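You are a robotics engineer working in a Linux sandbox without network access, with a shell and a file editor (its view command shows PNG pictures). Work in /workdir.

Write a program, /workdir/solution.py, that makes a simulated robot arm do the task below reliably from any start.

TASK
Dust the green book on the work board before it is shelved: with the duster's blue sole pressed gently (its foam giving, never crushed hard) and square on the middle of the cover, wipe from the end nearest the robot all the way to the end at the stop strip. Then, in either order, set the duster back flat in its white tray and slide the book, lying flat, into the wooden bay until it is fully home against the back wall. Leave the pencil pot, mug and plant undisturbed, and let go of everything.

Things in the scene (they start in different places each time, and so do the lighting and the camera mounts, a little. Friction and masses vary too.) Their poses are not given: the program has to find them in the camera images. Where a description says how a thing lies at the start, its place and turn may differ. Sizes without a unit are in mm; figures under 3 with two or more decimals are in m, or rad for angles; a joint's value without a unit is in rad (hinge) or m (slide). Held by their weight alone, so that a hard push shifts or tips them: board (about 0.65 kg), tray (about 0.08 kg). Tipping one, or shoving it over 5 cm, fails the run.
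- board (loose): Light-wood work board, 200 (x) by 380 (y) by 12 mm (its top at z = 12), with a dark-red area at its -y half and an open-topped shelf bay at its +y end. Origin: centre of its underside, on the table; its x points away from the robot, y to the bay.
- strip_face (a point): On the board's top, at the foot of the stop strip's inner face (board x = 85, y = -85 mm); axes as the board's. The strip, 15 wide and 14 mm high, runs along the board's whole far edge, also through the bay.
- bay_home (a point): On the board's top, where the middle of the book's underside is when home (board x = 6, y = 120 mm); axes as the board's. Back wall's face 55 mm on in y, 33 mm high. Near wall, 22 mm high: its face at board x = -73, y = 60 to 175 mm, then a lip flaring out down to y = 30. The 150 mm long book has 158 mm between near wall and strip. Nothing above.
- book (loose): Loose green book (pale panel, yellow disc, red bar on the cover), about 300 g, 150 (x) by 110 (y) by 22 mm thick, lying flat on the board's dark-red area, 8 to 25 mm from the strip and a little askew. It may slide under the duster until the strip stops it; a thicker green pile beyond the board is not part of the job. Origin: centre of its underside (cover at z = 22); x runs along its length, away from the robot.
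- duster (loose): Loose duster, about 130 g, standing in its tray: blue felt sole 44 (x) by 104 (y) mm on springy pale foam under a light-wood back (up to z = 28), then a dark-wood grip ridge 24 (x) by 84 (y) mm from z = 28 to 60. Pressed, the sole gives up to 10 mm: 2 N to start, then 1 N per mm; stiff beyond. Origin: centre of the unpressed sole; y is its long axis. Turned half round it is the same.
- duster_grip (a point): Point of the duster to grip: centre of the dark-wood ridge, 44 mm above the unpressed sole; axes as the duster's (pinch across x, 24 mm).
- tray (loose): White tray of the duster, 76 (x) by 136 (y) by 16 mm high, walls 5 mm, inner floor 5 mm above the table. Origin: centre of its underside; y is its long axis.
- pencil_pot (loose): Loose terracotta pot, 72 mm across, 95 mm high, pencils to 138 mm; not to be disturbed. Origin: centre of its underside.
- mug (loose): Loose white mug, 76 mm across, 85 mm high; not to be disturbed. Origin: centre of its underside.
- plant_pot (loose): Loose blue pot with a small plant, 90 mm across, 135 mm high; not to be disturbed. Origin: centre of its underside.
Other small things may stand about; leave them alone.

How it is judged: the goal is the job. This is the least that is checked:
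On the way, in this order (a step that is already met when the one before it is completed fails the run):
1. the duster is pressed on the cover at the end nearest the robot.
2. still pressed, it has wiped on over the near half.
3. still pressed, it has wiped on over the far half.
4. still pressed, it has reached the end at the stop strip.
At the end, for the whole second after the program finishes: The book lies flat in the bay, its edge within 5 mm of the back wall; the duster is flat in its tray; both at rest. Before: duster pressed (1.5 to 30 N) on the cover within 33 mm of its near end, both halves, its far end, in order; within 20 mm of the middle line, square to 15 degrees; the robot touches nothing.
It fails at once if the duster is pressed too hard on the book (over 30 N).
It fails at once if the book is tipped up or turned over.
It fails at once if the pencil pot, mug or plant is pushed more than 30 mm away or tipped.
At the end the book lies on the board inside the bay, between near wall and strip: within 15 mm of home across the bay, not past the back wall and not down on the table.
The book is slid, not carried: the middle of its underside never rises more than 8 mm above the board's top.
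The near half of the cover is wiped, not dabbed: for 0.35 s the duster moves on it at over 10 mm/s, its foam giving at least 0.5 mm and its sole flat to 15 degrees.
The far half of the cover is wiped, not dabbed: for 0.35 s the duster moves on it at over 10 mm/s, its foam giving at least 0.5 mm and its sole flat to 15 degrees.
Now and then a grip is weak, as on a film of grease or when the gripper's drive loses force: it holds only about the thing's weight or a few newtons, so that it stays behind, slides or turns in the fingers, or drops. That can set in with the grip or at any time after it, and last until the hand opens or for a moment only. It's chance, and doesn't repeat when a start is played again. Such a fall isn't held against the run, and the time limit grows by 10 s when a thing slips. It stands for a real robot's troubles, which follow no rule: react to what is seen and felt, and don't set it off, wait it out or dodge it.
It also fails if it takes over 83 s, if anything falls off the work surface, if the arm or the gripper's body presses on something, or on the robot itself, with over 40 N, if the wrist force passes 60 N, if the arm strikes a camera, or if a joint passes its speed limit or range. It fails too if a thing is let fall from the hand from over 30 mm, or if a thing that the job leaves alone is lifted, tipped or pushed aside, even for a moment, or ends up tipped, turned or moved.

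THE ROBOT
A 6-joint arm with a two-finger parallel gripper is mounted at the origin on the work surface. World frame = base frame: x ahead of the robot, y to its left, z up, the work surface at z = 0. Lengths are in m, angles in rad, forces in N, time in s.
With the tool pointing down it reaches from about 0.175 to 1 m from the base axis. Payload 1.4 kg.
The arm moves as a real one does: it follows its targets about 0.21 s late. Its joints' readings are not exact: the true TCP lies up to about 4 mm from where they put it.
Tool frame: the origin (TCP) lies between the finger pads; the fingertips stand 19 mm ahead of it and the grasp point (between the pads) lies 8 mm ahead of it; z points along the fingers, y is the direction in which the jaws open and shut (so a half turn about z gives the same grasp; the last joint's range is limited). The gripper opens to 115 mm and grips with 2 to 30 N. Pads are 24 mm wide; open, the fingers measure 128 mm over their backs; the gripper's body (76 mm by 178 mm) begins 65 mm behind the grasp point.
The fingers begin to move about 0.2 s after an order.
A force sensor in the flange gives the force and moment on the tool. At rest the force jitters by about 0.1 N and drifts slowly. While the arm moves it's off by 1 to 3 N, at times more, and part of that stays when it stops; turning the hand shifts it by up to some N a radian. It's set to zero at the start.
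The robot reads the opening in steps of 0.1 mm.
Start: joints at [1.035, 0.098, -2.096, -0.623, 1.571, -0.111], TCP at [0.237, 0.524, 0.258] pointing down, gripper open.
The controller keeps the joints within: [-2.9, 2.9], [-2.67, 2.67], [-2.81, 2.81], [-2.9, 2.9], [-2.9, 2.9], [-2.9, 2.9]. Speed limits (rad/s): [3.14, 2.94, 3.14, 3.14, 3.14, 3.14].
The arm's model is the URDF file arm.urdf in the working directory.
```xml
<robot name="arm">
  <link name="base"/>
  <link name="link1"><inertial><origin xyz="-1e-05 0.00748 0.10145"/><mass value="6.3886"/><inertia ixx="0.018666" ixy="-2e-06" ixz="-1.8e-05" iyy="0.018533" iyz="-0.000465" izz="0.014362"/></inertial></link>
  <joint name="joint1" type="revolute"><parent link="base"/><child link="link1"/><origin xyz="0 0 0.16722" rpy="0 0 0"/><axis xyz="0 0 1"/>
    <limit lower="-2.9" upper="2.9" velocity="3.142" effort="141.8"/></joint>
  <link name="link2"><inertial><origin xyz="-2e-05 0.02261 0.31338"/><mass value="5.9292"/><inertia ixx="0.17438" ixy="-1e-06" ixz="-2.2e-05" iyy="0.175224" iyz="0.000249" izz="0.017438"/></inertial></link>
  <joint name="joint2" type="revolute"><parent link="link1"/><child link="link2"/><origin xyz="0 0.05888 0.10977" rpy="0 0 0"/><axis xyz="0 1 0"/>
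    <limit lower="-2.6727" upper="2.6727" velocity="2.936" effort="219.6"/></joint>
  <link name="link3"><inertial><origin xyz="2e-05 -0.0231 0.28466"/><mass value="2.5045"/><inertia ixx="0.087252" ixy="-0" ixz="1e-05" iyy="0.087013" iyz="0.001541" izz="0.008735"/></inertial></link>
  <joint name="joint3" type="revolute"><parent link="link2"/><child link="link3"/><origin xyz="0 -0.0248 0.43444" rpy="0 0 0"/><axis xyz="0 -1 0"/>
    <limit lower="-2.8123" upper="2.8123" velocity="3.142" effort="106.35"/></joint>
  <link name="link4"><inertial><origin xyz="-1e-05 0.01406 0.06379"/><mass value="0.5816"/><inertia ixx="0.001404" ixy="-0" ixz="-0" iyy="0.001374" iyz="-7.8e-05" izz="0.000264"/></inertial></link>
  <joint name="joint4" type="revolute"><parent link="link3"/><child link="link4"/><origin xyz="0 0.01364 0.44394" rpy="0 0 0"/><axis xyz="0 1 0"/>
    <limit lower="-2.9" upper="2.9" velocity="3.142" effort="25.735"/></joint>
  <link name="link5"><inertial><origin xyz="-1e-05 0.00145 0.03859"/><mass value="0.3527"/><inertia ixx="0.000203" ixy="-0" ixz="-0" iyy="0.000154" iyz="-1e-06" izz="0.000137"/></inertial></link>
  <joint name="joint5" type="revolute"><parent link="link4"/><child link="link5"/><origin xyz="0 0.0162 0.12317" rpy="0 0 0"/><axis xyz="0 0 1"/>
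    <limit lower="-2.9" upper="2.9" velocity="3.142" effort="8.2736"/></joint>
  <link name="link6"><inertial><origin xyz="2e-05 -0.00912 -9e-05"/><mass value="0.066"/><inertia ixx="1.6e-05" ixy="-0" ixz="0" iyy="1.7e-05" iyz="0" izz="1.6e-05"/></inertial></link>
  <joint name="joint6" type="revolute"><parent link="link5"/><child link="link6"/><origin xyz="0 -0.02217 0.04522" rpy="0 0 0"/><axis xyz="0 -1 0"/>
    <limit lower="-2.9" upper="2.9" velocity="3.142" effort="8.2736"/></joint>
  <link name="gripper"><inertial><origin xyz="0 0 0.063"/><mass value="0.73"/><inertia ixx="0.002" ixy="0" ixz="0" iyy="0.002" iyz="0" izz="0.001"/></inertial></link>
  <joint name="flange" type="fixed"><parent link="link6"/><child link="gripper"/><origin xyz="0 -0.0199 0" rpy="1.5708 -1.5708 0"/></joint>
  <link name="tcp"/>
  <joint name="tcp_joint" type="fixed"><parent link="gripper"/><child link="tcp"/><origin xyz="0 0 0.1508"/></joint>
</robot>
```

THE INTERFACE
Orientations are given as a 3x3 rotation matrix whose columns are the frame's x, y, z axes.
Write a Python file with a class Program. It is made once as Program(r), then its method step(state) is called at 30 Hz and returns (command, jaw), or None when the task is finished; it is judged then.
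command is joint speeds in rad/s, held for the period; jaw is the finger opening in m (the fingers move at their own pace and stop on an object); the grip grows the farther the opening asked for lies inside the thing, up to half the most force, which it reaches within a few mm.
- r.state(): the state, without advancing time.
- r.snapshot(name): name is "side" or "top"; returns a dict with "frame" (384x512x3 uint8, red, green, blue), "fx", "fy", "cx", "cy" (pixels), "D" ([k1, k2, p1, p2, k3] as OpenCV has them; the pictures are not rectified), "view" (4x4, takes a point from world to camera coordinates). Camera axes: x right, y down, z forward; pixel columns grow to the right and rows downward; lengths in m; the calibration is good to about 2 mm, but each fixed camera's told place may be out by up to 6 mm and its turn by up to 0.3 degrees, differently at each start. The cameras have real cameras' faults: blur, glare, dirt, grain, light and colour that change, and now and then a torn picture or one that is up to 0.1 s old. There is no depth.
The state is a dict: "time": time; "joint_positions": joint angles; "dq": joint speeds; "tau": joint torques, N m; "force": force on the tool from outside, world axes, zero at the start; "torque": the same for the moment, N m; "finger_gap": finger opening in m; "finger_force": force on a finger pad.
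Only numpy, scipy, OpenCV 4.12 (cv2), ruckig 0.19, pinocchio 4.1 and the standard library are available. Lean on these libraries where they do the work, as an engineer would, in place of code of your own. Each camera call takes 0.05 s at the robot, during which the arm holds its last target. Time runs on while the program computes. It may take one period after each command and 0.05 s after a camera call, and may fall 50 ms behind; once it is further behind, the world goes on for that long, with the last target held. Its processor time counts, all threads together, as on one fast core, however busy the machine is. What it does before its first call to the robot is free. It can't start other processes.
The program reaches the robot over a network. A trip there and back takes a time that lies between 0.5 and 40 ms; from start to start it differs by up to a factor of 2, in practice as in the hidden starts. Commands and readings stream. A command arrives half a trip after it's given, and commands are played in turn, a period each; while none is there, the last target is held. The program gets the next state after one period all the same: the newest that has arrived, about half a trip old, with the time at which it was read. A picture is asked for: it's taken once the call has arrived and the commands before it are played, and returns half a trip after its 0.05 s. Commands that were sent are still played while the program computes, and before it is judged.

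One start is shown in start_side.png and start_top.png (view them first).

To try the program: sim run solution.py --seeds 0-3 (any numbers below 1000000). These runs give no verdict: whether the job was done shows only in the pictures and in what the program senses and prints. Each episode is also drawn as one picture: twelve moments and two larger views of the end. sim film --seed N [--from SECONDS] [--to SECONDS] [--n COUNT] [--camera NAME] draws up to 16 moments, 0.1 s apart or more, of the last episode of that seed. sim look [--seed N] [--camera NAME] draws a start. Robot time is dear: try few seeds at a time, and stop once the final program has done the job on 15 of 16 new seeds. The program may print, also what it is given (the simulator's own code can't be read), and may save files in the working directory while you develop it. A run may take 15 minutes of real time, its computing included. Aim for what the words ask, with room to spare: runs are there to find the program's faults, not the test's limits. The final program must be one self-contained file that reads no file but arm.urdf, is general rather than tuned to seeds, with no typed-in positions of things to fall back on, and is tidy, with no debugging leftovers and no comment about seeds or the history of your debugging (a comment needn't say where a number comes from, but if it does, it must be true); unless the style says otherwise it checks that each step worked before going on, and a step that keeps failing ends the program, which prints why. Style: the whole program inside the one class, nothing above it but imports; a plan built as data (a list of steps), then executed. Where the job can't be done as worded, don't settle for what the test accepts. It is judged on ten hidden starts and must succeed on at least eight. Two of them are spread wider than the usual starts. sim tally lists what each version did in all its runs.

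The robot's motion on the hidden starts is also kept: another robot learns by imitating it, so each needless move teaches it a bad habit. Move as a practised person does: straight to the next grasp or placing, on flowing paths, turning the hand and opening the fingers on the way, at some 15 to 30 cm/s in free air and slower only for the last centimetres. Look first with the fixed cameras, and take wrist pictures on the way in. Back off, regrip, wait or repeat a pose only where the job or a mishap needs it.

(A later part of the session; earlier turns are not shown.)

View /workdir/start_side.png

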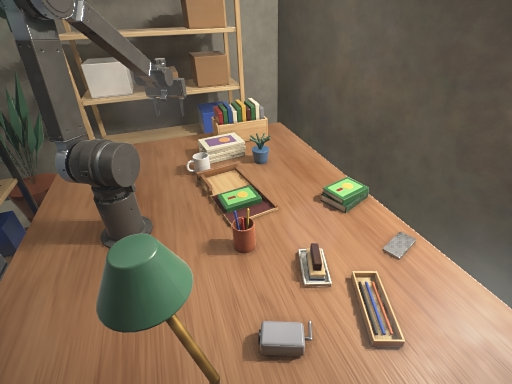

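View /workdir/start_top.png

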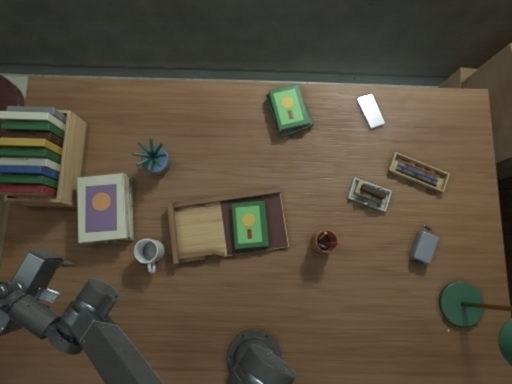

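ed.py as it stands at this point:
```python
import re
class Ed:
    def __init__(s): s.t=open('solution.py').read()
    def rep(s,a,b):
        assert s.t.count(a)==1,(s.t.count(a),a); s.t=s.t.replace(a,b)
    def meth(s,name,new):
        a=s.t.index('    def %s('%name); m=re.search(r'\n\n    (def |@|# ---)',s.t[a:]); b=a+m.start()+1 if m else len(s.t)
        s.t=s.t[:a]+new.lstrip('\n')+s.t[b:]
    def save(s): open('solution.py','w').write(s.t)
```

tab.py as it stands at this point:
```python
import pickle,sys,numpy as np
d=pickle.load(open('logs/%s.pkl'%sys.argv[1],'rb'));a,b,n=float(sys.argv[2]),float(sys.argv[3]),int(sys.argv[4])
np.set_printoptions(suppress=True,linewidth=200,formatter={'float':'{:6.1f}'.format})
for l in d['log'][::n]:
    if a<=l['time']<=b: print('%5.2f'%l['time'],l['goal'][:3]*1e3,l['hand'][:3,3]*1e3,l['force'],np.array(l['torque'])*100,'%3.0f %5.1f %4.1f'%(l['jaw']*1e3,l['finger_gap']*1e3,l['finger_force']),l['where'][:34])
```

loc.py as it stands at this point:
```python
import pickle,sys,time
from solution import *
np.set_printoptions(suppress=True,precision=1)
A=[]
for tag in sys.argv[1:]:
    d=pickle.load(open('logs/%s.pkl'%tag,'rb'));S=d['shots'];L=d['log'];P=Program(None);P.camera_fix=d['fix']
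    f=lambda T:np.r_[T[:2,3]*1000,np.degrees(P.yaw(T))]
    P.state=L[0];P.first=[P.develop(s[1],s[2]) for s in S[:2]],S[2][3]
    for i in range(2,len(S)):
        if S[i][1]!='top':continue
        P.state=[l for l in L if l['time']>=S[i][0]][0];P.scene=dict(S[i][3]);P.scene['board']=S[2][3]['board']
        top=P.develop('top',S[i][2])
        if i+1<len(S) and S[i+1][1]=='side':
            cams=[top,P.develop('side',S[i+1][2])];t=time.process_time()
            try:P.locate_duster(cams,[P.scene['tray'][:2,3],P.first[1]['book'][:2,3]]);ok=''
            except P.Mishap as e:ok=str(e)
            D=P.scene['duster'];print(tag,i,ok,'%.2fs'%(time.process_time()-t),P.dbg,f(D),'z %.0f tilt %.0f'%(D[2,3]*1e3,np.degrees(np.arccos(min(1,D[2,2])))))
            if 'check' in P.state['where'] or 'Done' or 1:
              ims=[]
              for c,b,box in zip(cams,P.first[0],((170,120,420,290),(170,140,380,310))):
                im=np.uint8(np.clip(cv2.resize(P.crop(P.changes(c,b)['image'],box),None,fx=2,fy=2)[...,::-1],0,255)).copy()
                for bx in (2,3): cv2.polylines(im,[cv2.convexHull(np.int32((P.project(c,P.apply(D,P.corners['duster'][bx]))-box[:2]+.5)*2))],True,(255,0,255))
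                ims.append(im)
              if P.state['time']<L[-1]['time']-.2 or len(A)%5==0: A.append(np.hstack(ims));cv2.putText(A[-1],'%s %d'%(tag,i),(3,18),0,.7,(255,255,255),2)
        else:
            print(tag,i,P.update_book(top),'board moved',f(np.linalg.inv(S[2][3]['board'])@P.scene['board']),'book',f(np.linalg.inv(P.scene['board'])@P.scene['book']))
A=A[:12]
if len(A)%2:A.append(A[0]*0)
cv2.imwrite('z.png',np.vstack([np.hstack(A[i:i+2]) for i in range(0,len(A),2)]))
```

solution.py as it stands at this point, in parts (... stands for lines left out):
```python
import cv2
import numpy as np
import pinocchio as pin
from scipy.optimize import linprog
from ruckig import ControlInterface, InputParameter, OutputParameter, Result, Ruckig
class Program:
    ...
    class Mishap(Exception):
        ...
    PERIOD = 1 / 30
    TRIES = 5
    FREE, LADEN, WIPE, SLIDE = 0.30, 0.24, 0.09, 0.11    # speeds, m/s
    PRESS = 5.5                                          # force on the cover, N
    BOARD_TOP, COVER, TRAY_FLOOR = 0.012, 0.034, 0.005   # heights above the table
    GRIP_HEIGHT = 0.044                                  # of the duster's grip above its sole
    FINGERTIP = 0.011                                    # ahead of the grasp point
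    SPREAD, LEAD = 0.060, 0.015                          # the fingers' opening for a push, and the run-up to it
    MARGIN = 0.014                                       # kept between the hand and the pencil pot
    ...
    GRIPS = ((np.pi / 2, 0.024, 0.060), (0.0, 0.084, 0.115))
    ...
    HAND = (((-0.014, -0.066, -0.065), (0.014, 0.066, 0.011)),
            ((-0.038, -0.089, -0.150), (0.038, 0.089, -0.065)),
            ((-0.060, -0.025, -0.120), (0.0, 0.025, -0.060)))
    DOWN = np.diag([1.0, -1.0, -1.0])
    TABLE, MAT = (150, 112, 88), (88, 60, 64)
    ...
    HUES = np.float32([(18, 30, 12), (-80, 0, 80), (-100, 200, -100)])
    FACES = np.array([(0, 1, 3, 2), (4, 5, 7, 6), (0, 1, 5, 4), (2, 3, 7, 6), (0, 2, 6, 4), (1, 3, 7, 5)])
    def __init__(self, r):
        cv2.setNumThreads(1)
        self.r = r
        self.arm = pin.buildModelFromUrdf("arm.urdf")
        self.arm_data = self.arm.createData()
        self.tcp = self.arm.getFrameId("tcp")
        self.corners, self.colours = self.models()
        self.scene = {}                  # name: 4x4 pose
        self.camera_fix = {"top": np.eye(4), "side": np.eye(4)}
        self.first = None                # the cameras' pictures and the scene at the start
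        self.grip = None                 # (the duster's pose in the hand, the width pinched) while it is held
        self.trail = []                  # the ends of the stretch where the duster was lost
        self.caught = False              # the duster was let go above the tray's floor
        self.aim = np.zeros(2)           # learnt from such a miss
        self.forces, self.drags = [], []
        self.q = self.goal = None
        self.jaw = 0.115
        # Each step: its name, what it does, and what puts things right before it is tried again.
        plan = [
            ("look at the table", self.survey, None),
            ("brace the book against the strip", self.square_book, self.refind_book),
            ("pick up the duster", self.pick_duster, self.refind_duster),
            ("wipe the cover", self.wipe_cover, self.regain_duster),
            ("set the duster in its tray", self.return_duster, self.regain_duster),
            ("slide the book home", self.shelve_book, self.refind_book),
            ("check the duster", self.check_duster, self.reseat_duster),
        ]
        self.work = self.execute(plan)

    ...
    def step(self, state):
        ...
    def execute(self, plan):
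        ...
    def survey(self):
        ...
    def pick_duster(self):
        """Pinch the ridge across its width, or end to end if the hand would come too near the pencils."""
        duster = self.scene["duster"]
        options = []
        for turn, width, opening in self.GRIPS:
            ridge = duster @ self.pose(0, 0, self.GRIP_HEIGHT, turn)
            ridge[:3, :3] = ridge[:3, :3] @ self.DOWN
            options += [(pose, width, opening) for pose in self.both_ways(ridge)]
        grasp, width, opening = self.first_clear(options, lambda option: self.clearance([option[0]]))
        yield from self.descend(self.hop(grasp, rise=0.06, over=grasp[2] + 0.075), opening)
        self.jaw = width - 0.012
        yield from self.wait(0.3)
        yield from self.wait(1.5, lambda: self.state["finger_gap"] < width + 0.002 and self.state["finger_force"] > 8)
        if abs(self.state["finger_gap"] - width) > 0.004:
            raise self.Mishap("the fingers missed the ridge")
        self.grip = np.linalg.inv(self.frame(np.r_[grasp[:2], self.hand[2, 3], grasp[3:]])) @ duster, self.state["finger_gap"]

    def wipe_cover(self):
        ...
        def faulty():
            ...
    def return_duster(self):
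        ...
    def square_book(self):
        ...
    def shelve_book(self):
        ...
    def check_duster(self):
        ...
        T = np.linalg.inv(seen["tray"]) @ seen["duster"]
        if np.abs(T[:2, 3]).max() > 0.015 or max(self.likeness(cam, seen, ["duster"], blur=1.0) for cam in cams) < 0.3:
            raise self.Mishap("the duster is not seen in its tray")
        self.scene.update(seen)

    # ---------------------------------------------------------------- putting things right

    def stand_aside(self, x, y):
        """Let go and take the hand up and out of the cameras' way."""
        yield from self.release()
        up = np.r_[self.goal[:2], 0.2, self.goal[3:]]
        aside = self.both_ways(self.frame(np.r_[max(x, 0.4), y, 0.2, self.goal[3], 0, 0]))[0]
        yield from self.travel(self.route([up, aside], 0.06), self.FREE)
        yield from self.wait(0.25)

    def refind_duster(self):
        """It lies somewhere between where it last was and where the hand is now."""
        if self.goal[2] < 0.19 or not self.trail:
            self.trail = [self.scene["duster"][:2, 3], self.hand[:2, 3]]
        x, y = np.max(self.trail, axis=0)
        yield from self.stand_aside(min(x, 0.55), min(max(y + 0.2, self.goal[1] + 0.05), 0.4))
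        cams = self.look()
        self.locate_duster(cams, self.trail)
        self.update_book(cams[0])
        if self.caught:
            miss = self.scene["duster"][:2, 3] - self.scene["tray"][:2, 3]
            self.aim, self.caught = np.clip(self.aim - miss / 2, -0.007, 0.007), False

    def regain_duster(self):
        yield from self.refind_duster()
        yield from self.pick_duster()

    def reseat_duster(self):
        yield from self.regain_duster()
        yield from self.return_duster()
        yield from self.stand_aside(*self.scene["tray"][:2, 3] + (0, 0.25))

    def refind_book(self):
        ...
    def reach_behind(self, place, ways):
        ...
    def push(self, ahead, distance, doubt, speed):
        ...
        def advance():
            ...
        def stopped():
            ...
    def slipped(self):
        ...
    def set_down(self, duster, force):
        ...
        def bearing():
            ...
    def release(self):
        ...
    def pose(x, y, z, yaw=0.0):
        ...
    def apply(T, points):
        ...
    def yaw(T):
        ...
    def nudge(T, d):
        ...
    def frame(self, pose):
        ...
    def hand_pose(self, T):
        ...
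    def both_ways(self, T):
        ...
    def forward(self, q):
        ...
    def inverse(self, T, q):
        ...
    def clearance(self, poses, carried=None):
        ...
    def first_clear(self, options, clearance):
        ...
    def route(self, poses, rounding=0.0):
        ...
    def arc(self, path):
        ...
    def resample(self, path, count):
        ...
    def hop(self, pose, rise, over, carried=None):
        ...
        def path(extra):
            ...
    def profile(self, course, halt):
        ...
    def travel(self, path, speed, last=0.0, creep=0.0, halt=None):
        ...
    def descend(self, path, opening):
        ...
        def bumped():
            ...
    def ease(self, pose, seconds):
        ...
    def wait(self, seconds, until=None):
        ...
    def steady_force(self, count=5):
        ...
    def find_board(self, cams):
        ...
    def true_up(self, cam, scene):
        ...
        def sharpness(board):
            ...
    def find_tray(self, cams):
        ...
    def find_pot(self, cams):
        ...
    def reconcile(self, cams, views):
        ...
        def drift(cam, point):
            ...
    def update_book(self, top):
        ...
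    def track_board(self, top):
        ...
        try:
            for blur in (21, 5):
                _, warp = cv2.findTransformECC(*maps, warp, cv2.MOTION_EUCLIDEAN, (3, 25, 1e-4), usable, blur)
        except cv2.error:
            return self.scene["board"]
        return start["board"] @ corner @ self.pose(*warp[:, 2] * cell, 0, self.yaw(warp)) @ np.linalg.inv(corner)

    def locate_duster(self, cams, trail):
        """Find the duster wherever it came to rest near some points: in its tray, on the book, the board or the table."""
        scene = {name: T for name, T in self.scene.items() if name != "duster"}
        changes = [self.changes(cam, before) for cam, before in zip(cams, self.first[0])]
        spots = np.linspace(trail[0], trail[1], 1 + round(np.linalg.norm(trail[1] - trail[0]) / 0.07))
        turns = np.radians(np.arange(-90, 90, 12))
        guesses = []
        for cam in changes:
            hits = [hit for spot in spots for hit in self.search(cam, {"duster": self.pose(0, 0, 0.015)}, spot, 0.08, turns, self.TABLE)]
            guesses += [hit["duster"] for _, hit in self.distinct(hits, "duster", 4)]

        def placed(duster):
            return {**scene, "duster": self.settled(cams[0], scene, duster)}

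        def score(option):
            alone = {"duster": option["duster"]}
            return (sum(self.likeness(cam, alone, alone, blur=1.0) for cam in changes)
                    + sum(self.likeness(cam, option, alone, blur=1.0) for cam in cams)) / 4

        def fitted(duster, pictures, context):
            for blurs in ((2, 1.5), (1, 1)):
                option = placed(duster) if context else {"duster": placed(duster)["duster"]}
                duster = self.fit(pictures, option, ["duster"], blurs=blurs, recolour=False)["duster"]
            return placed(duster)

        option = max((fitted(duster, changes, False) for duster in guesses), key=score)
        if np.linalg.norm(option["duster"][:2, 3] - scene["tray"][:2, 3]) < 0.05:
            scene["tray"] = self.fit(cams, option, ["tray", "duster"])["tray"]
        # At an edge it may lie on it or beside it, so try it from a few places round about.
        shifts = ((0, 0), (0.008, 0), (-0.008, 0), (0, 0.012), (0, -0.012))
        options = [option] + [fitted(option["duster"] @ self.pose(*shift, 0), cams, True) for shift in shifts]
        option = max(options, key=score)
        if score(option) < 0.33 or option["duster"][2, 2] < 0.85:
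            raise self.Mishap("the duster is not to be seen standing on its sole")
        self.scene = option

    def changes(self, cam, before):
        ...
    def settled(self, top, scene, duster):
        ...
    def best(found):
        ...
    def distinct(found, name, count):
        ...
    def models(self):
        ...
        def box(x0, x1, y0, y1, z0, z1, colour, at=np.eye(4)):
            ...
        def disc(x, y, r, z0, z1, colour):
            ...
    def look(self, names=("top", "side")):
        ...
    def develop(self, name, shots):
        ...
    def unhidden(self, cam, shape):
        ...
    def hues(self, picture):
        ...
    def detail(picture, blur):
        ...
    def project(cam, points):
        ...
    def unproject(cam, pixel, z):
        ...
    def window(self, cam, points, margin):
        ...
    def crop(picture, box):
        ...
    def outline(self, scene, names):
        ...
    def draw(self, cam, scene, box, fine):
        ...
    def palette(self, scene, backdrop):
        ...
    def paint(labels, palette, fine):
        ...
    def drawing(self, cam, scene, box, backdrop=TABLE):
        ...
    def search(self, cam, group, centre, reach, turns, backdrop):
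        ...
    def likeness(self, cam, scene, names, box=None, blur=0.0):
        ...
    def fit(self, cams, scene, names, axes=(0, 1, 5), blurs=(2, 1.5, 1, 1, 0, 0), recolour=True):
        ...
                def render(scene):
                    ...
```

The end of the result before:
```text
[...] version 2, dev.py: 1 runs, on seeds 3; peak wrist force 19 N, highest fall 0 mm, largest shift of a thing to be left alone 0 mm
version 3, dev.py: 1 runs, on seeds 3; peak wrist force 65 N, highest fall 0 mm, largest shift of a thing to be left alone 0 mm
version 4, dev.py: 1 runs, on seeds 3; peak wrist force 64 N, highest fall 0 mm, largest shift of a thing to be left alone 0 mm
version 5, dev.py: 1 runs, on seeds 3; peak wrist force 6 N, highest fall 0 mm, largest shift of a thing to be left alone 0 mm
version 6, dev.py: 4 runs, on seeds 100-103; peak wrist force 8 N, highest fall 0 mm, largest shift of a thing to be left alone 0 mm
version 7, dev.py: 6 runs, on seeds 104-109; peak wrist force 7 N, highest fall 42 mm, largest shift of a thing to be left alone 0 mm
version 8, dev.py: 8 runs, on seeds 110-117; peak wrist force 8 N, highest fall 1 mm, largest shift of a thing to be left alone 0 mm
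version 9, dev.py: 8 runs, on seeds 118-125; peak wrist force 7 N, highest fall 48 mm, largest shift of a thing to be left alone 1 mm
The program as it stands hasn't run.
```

```bash
cd /workdir && cp solution.py v9.py && cat > loc2.py <<'EOF'
import pickle,sys,time
from solution import *
np.set_printoptions(suppress=True,precision=1)
A=[]
for tag in sys.argv[1:]:
    d=pickle.load(open('logs/%s.pkl'%tag,'rb'));S=d['shots'];L=d['log'];P=Program(None);P.camera_fix=d['fix']
    f=lambda T:np.r_[T[:2,3]*1000,np.degrees(P.yaw(T))]
    P.state=L[0];P.first=[P.develop(s[1],s[2]) for s in S[:2]],S[2][3];n=0;trail=None
    for i in range(2,len(S)-1):
        if not(S[i][1]=='top' and S[i+1][1]=='side' and S[i][0]==S[i+1][0]):continue
        k=[j for j,l in enumerate(L) if l['time']>=S[i][0]][0];P.state=L[k];P.scene=dict(S[i][3])
        if 'refind' not in L[k-1]['where'] or n>=3: continue
        j=k-1
        while 'stand_aside' in L[j]['where']: j-=1
        if trail is None: trail=[P.scene['duster'][:2,3],L[j]['hand'][:2,3]];last=P.scene['duster']
        P.scene['duster']=last
        cams=[P.develop(S[m][1],S[m][2]) for m in (i,i+1)];t=time.process_time();n+=1
        P.update_book(cams[0]) if 'early' in open('solution.py').read() else 0
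        try:P.locate_duster(cams,trail);ok=''
        except P.Mishap as e:ok='NOT SEEN'
        D=P.scene['duster'];print(tag,i,L[j]['where'],ok,'%.2fs'%(time.process_time()-t),getattr(P,'dbg',''),'last',f(last),'now',f(D),'z %.0f tilt %.0f'%(D[2,3]*1e3,np.degrees(np.arccos(min(1,D[2,2])))))
        ims=[]
        for c,b in zip(cams,P.first[0]):
          m=P.project(c,np.r_[np.mean(trail,0),0.03]).astype(int);box=np.r_[m-(55,42),m+(55,42)]
          for img in (c['image'],P.changes(c,b)['image']):
            im=np.uint8(np.clip(cv2.resize(P.crop(img,box),None,fx=2.2,fy=2.2,interpolation=2)[...,::-1],0,255)).copy()
            if not ok and img is not c['image']:
              for bx in (2,3): cv2.polylines(im,[cv2.convexHull(np.int32((P.project(c,P.apply(D,P.corners['duster'][bx]))-box[:2]+.5)*2.2))],True,(255,0,255))
            ims.append(im)
        A.append(np.hstack(ims));cv2.putText(A[-1],'%s %d'%(tag,i),(3,18),0,.6,(255,255,255),2)
if len(A)%2:A.append(A[0]*0)
cv2.imwrite('z.png',np.vstack([np.hstack(A[i:i+2]) for i in range(0,len(A),2)]))
EOF
sed -i 's/        if score(option) < 0.33 or/        self.dbg=np.round([score(option)*100]+[self.likeness(c,{"duster":option["duster"]},["duster"],blur=1.0)*100 for c in changes]+[self.likeness(c,option,["duster"],blur=1.0)*100 for c in cams])\n&/' solution.py; python3 loc2.py $(ls logs | sed 's/.pkl//')
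```

View /workdir/z.png

```text
135018 2 return_duster/set_down/wait  0.67s [34. 29.  8. 69. 31.] last [ 599.  -122.2   -9.6] now [ 592.3 -203.6   -1.9] z 31 tilt 7
135018 4 regain_duster/pick_duster/wait  0.69s [35. 43.  3. 67. 27.] last [ 599.  -122.2   -9.6] now [ 608.8 -202.4   -0.3] z 29 tilt 28
135018 6 regain_duster/pick_duster/wait  0.70s [35. 41.  3. 68. 29.] last [ 599.  -122.2   -9.6] now [ 597.  -208.     0.8] z 30 tilt 9
233398 2 wipe_cover/set_down/travel  0.67s [33. 38. 12. 53. 29.] last [ 625.9 -322.    15.4] now [513.  -79.1  79.1] z 34 tilt 1
233398 4 regain_duster/pick_duster/wait  0.67s [35. 37. 21. 45. 39.] last [ 625.9 -322.    15.4] now [ 522.4 -177.8   20.4] z 8 tilt 9
233398 6 regain_duster/pick_duster/wait  0.69s [35. 38. 19. 46. 39.] last [ 625.9 -322.    15.4] now [ 521.8 -176.6   19. ] z 8 tilt 9
282112 2 wipe_cover/set_down/travel  0.71s [52. 57. 43. 61. 46.] last [ 530.3 -392.2   -4.3] now [ 460.5 -199.9    1. ] z 0 tilt 0
314950 2 return_duster/set_down/travel  0.72s [45. 13. 59. 36. 71.] last [608.8 -35.7 -10. ] now [ 534.3 -258.   -12.6] z 0 tilt 0
314950 4 return_duster/release/wait  0.79s [45.  9. 41. 52. 79.] last [608.8 -35.7 -10. ] now [ 490.1 -371.9  -11.9] z 5 tilt 0
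445206 2 return_duster/set_down/travel  0.60s [70. 62. 55. 70. 92.] last [681.5  33.4   3.9] now [605.7 -85.4  -1.2] z 10 tilt 11
474121 2 wipe_cover/set_down/wait  0.84s [64. 52. 70. 64. 71.] last [ 564.6 -292.2   18.6] now [ 562.9 -291.8   18.4] z 5 tilt 0
8646 2 wipe_cover/wait  0.39s [58. 24. 32. 85. 91.] last [579.2 -44.2  -9.6] now [549.6 -39.8  -9.4] z 34 tilt 0
```

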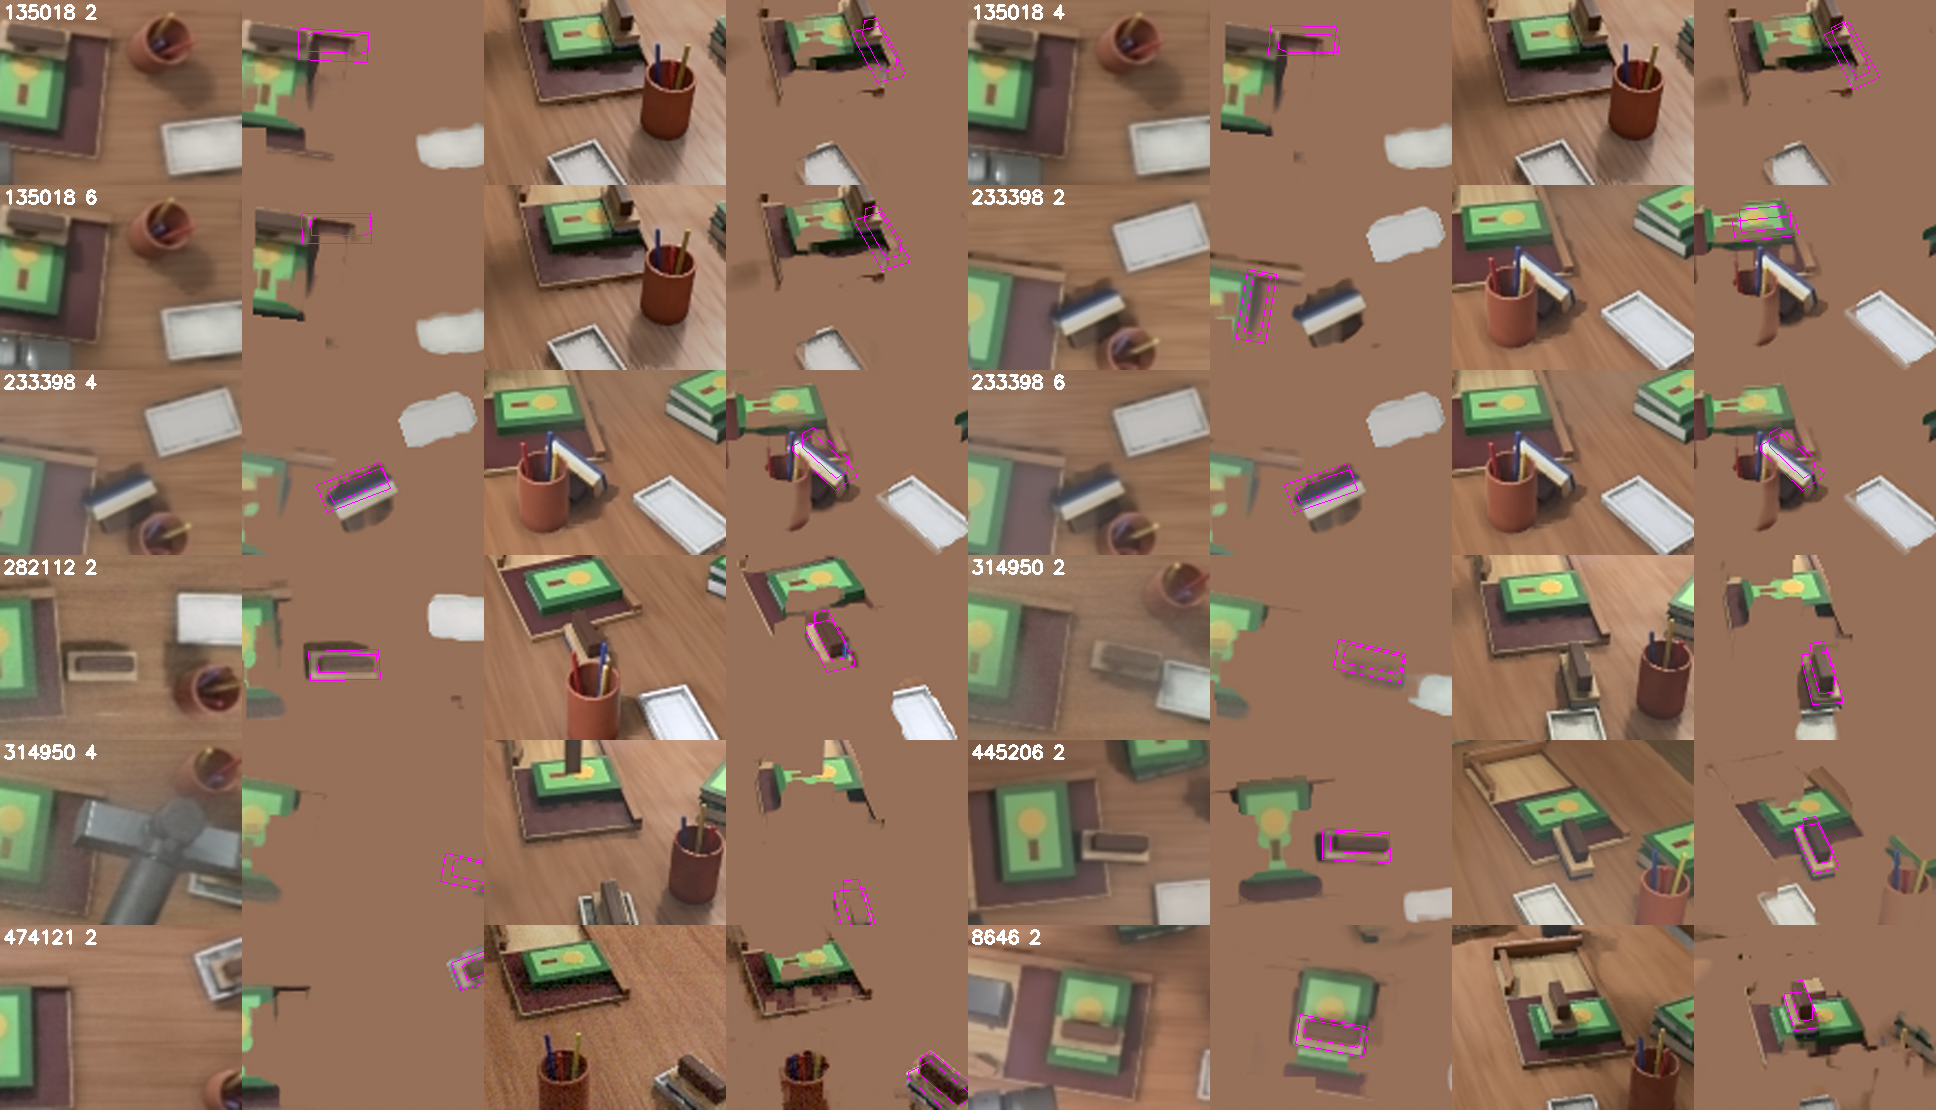

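```bash
cd /workdir && cat > e.py <<'EOF'
from ed import Ed
e=Ed()
e.rep("self.trail = []                  # the ends of the stretch where the duster was lost","self.lost = None                 # the poses of the duster and of the hand between which it went missing")
e.meth("refind_duster",'''
    def refind_duster(self):
        """It lies somewhere between where it last was and where the hand was when it went missing."""
        self.lost = self.lost or (self.scene["duster"], self.hand)
        x, y = np.maximum(*(T[:2, 3] for T in self.lost))
        yield from self.stand_aside(min(x, 0.55), min(max(self.beside(y), self.goal[1] + 0.05), 0.4))
        cams = self.look()
        self.locate_duster(cams, *self.lost)
        self.update_book(cams[0])
        if self.caught:
            miss = self.scene["duster"][:2, 3] - self.scene["tray"][:2, 3]
            self.aim, self.caught = np.clip(self.aim - miss / 2, -0.007, 0.007), False

    def beside(self, y):
        """How far to the left the raised hand must be for the top camera to see the table round y."""
        top = self.first[0][0]
        return self.unproject(top, self.project(top, (0.5, y + 0.24, 0)), 0.3)[1]
''')
e.rep('''        yield from self.stand_aside(*self.scene["tray"][:2, 3] + (0, 0.25))''','''        x, y = self.scene["tray"][:2, 3]
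        yield from self.stand_aside(x, self.beside(y))''')
e.rep('''self.state["finger_gap"] < width + 0.002 and self.state["finger_force"] > 8)
''','''self.state["finger_gap"] < width + (0.002 if self.state["finger_force"] > 8 else -0.005))
''')
e.rep('''@ duster, self.state["finger_gap"]
''','''@ duster, self.state["finger_gap"]
        self.lost = None
''')
e.rep('''    def locate_duster(self, cams, trail):
        """Find the duster wherever it came to rest near some points: in its tray, on the book, the board or the table."""''','''    def locate_duster(self, cams, last, hand):
        """Find the duster between its last pose and a pose of the hand: in its tray, on the book, the board or the table."""''')
e.rep('''np.linspace(trail[0], trail[1], 1 + round(np.linalg.norm(trail[1] - trail[0]) / 0.07))''','''np.linspace(last[:2, 3], hand[:2, 3], 1 + round(np.linalg.norm((hand - last)[:2, 3]) / 0.07))''')
e.rep('''                    + sum(self.likeness(cam, option, alone, blur=1.0) for cam in cams)) / 4''','''                    + 2 * sum(self.likeness(cam, option, alone, blur=1.0) for cam in cams)) / 6''')
e.rep('''        option = max((fitted(duster, changes, False) for duster in guesses), key=score)''','''        option = max([fitted(last, cams, True)] + [fitted(duster, changes, False) for duster in guesses], key=score)''')
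e.rep("score(option) < 0.33","score(option) < 0.42")
e.save()
EOF
python3 e.py; sed -i "s/P.locate_duster(cams,trail)/P.locate_duster(cams,last,hand)/; s/last=P.scene\['duster'\]$/last=P.scene['duster'];hand=L[j]['hand']/" loc2.py; python3 loc2.py $(ls logs | sed 's/.pkl//'); python3 -c "
import pickle,numpy as np
d=pickle.load(open('logs/8646.pkl','rb'))
for s in d['shots'][:2]: print(s[1],np.linalg.inv(s[2][0]['view'])[:3,3])"
```

```text
135018 2 return_duster/set_down/wait  0.69s [65. 24. 35. 87. 77.] last [ 599.  -122.2   -9.6] now [ 601.2 -118.9  -10.6] z 34 tilt 0
135018 4 regain_duster/pick_duster/wait  0.72s [65. 15. 35. 90. 80.] last [ 599.  -122.2   -9.6] now [ 601.3 -121.1  -10.8] z 34 tilt 0
135018 6 regain_duster/pick_duster/wait  0.73s [64. 13. 35. 90. 79.] last [ 599.  -122.2   -9.6] now [ 600.9 -121.6  -10.5] z 34 tilt 0
233398 2 wipe_cover/set_down/travel NOT SEEN 0.73s [36. 38. 12. 53. 29.] last [ 625.9 -322.    15.4] now [ 625.9 -322.    15.4] z 5 tilt 0
233398 4 regain_duster/pick_duster/wait NOT SEEN 0.75s [37. 37. 21. 45. 39.] last [ 625.9 -322.    15.4] now [ 625.9 -322.    15.4] z 5 tilt 0
233398 6 regain_duster/pick_duster/wait NOT SEEN 0.73s [38. 38. 19. 46. 39.] last [ 625.9 -322.    15.4] now [ 625.9 -322.    15.4] z 5 tilt 0
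282112 2 wipe_cover/set_down/travel  0.77s [52. 57. 43. 61. 46.] last [ 530.3 -392.2   -4.3] now [ 460.5 -199.9    1. ] z 0 tilt 0
314950 2 return_duster/set_down/travel  0.70s [48. 15. 55. 44. 65.] last [608.8 -35.7 -10. ] now [ 529.  -271.5  -13.9] z 8 tilt 10
314950 4 return_duster/release/wait  0.78s [52.  9. 41. 52. 79.] last [608.8 -35.7 -10. ] now [ 490.1 -371.9  -11.9] z 5 tilt 0
445206 2 return_duster/set_down/travel  0.57s [73. 60. 55. 71. 92.] last [681.5  33.4   3.9] now [604.8 -88.8   0.6] z 10 tilt 12
474121 2 wipe_cover/set_down/wait  0.83s [65. 51. 71. 64. 71.] last [ 564.6 -292.2   18.6] now [ 563.  -291.7   18.3] z 5 tilt 0
8646 2 wipe_cover/wait  0.40s [68. 24. 32. 85. 91.] last [579.2 -44.2  -9.6] now [549.6 -39.8  -9.4] z 34 tilt 0
top [0.36047312 0.0220335  1.20783424]
side [ 0.20935757 -0.89875769  0.68873599]
```

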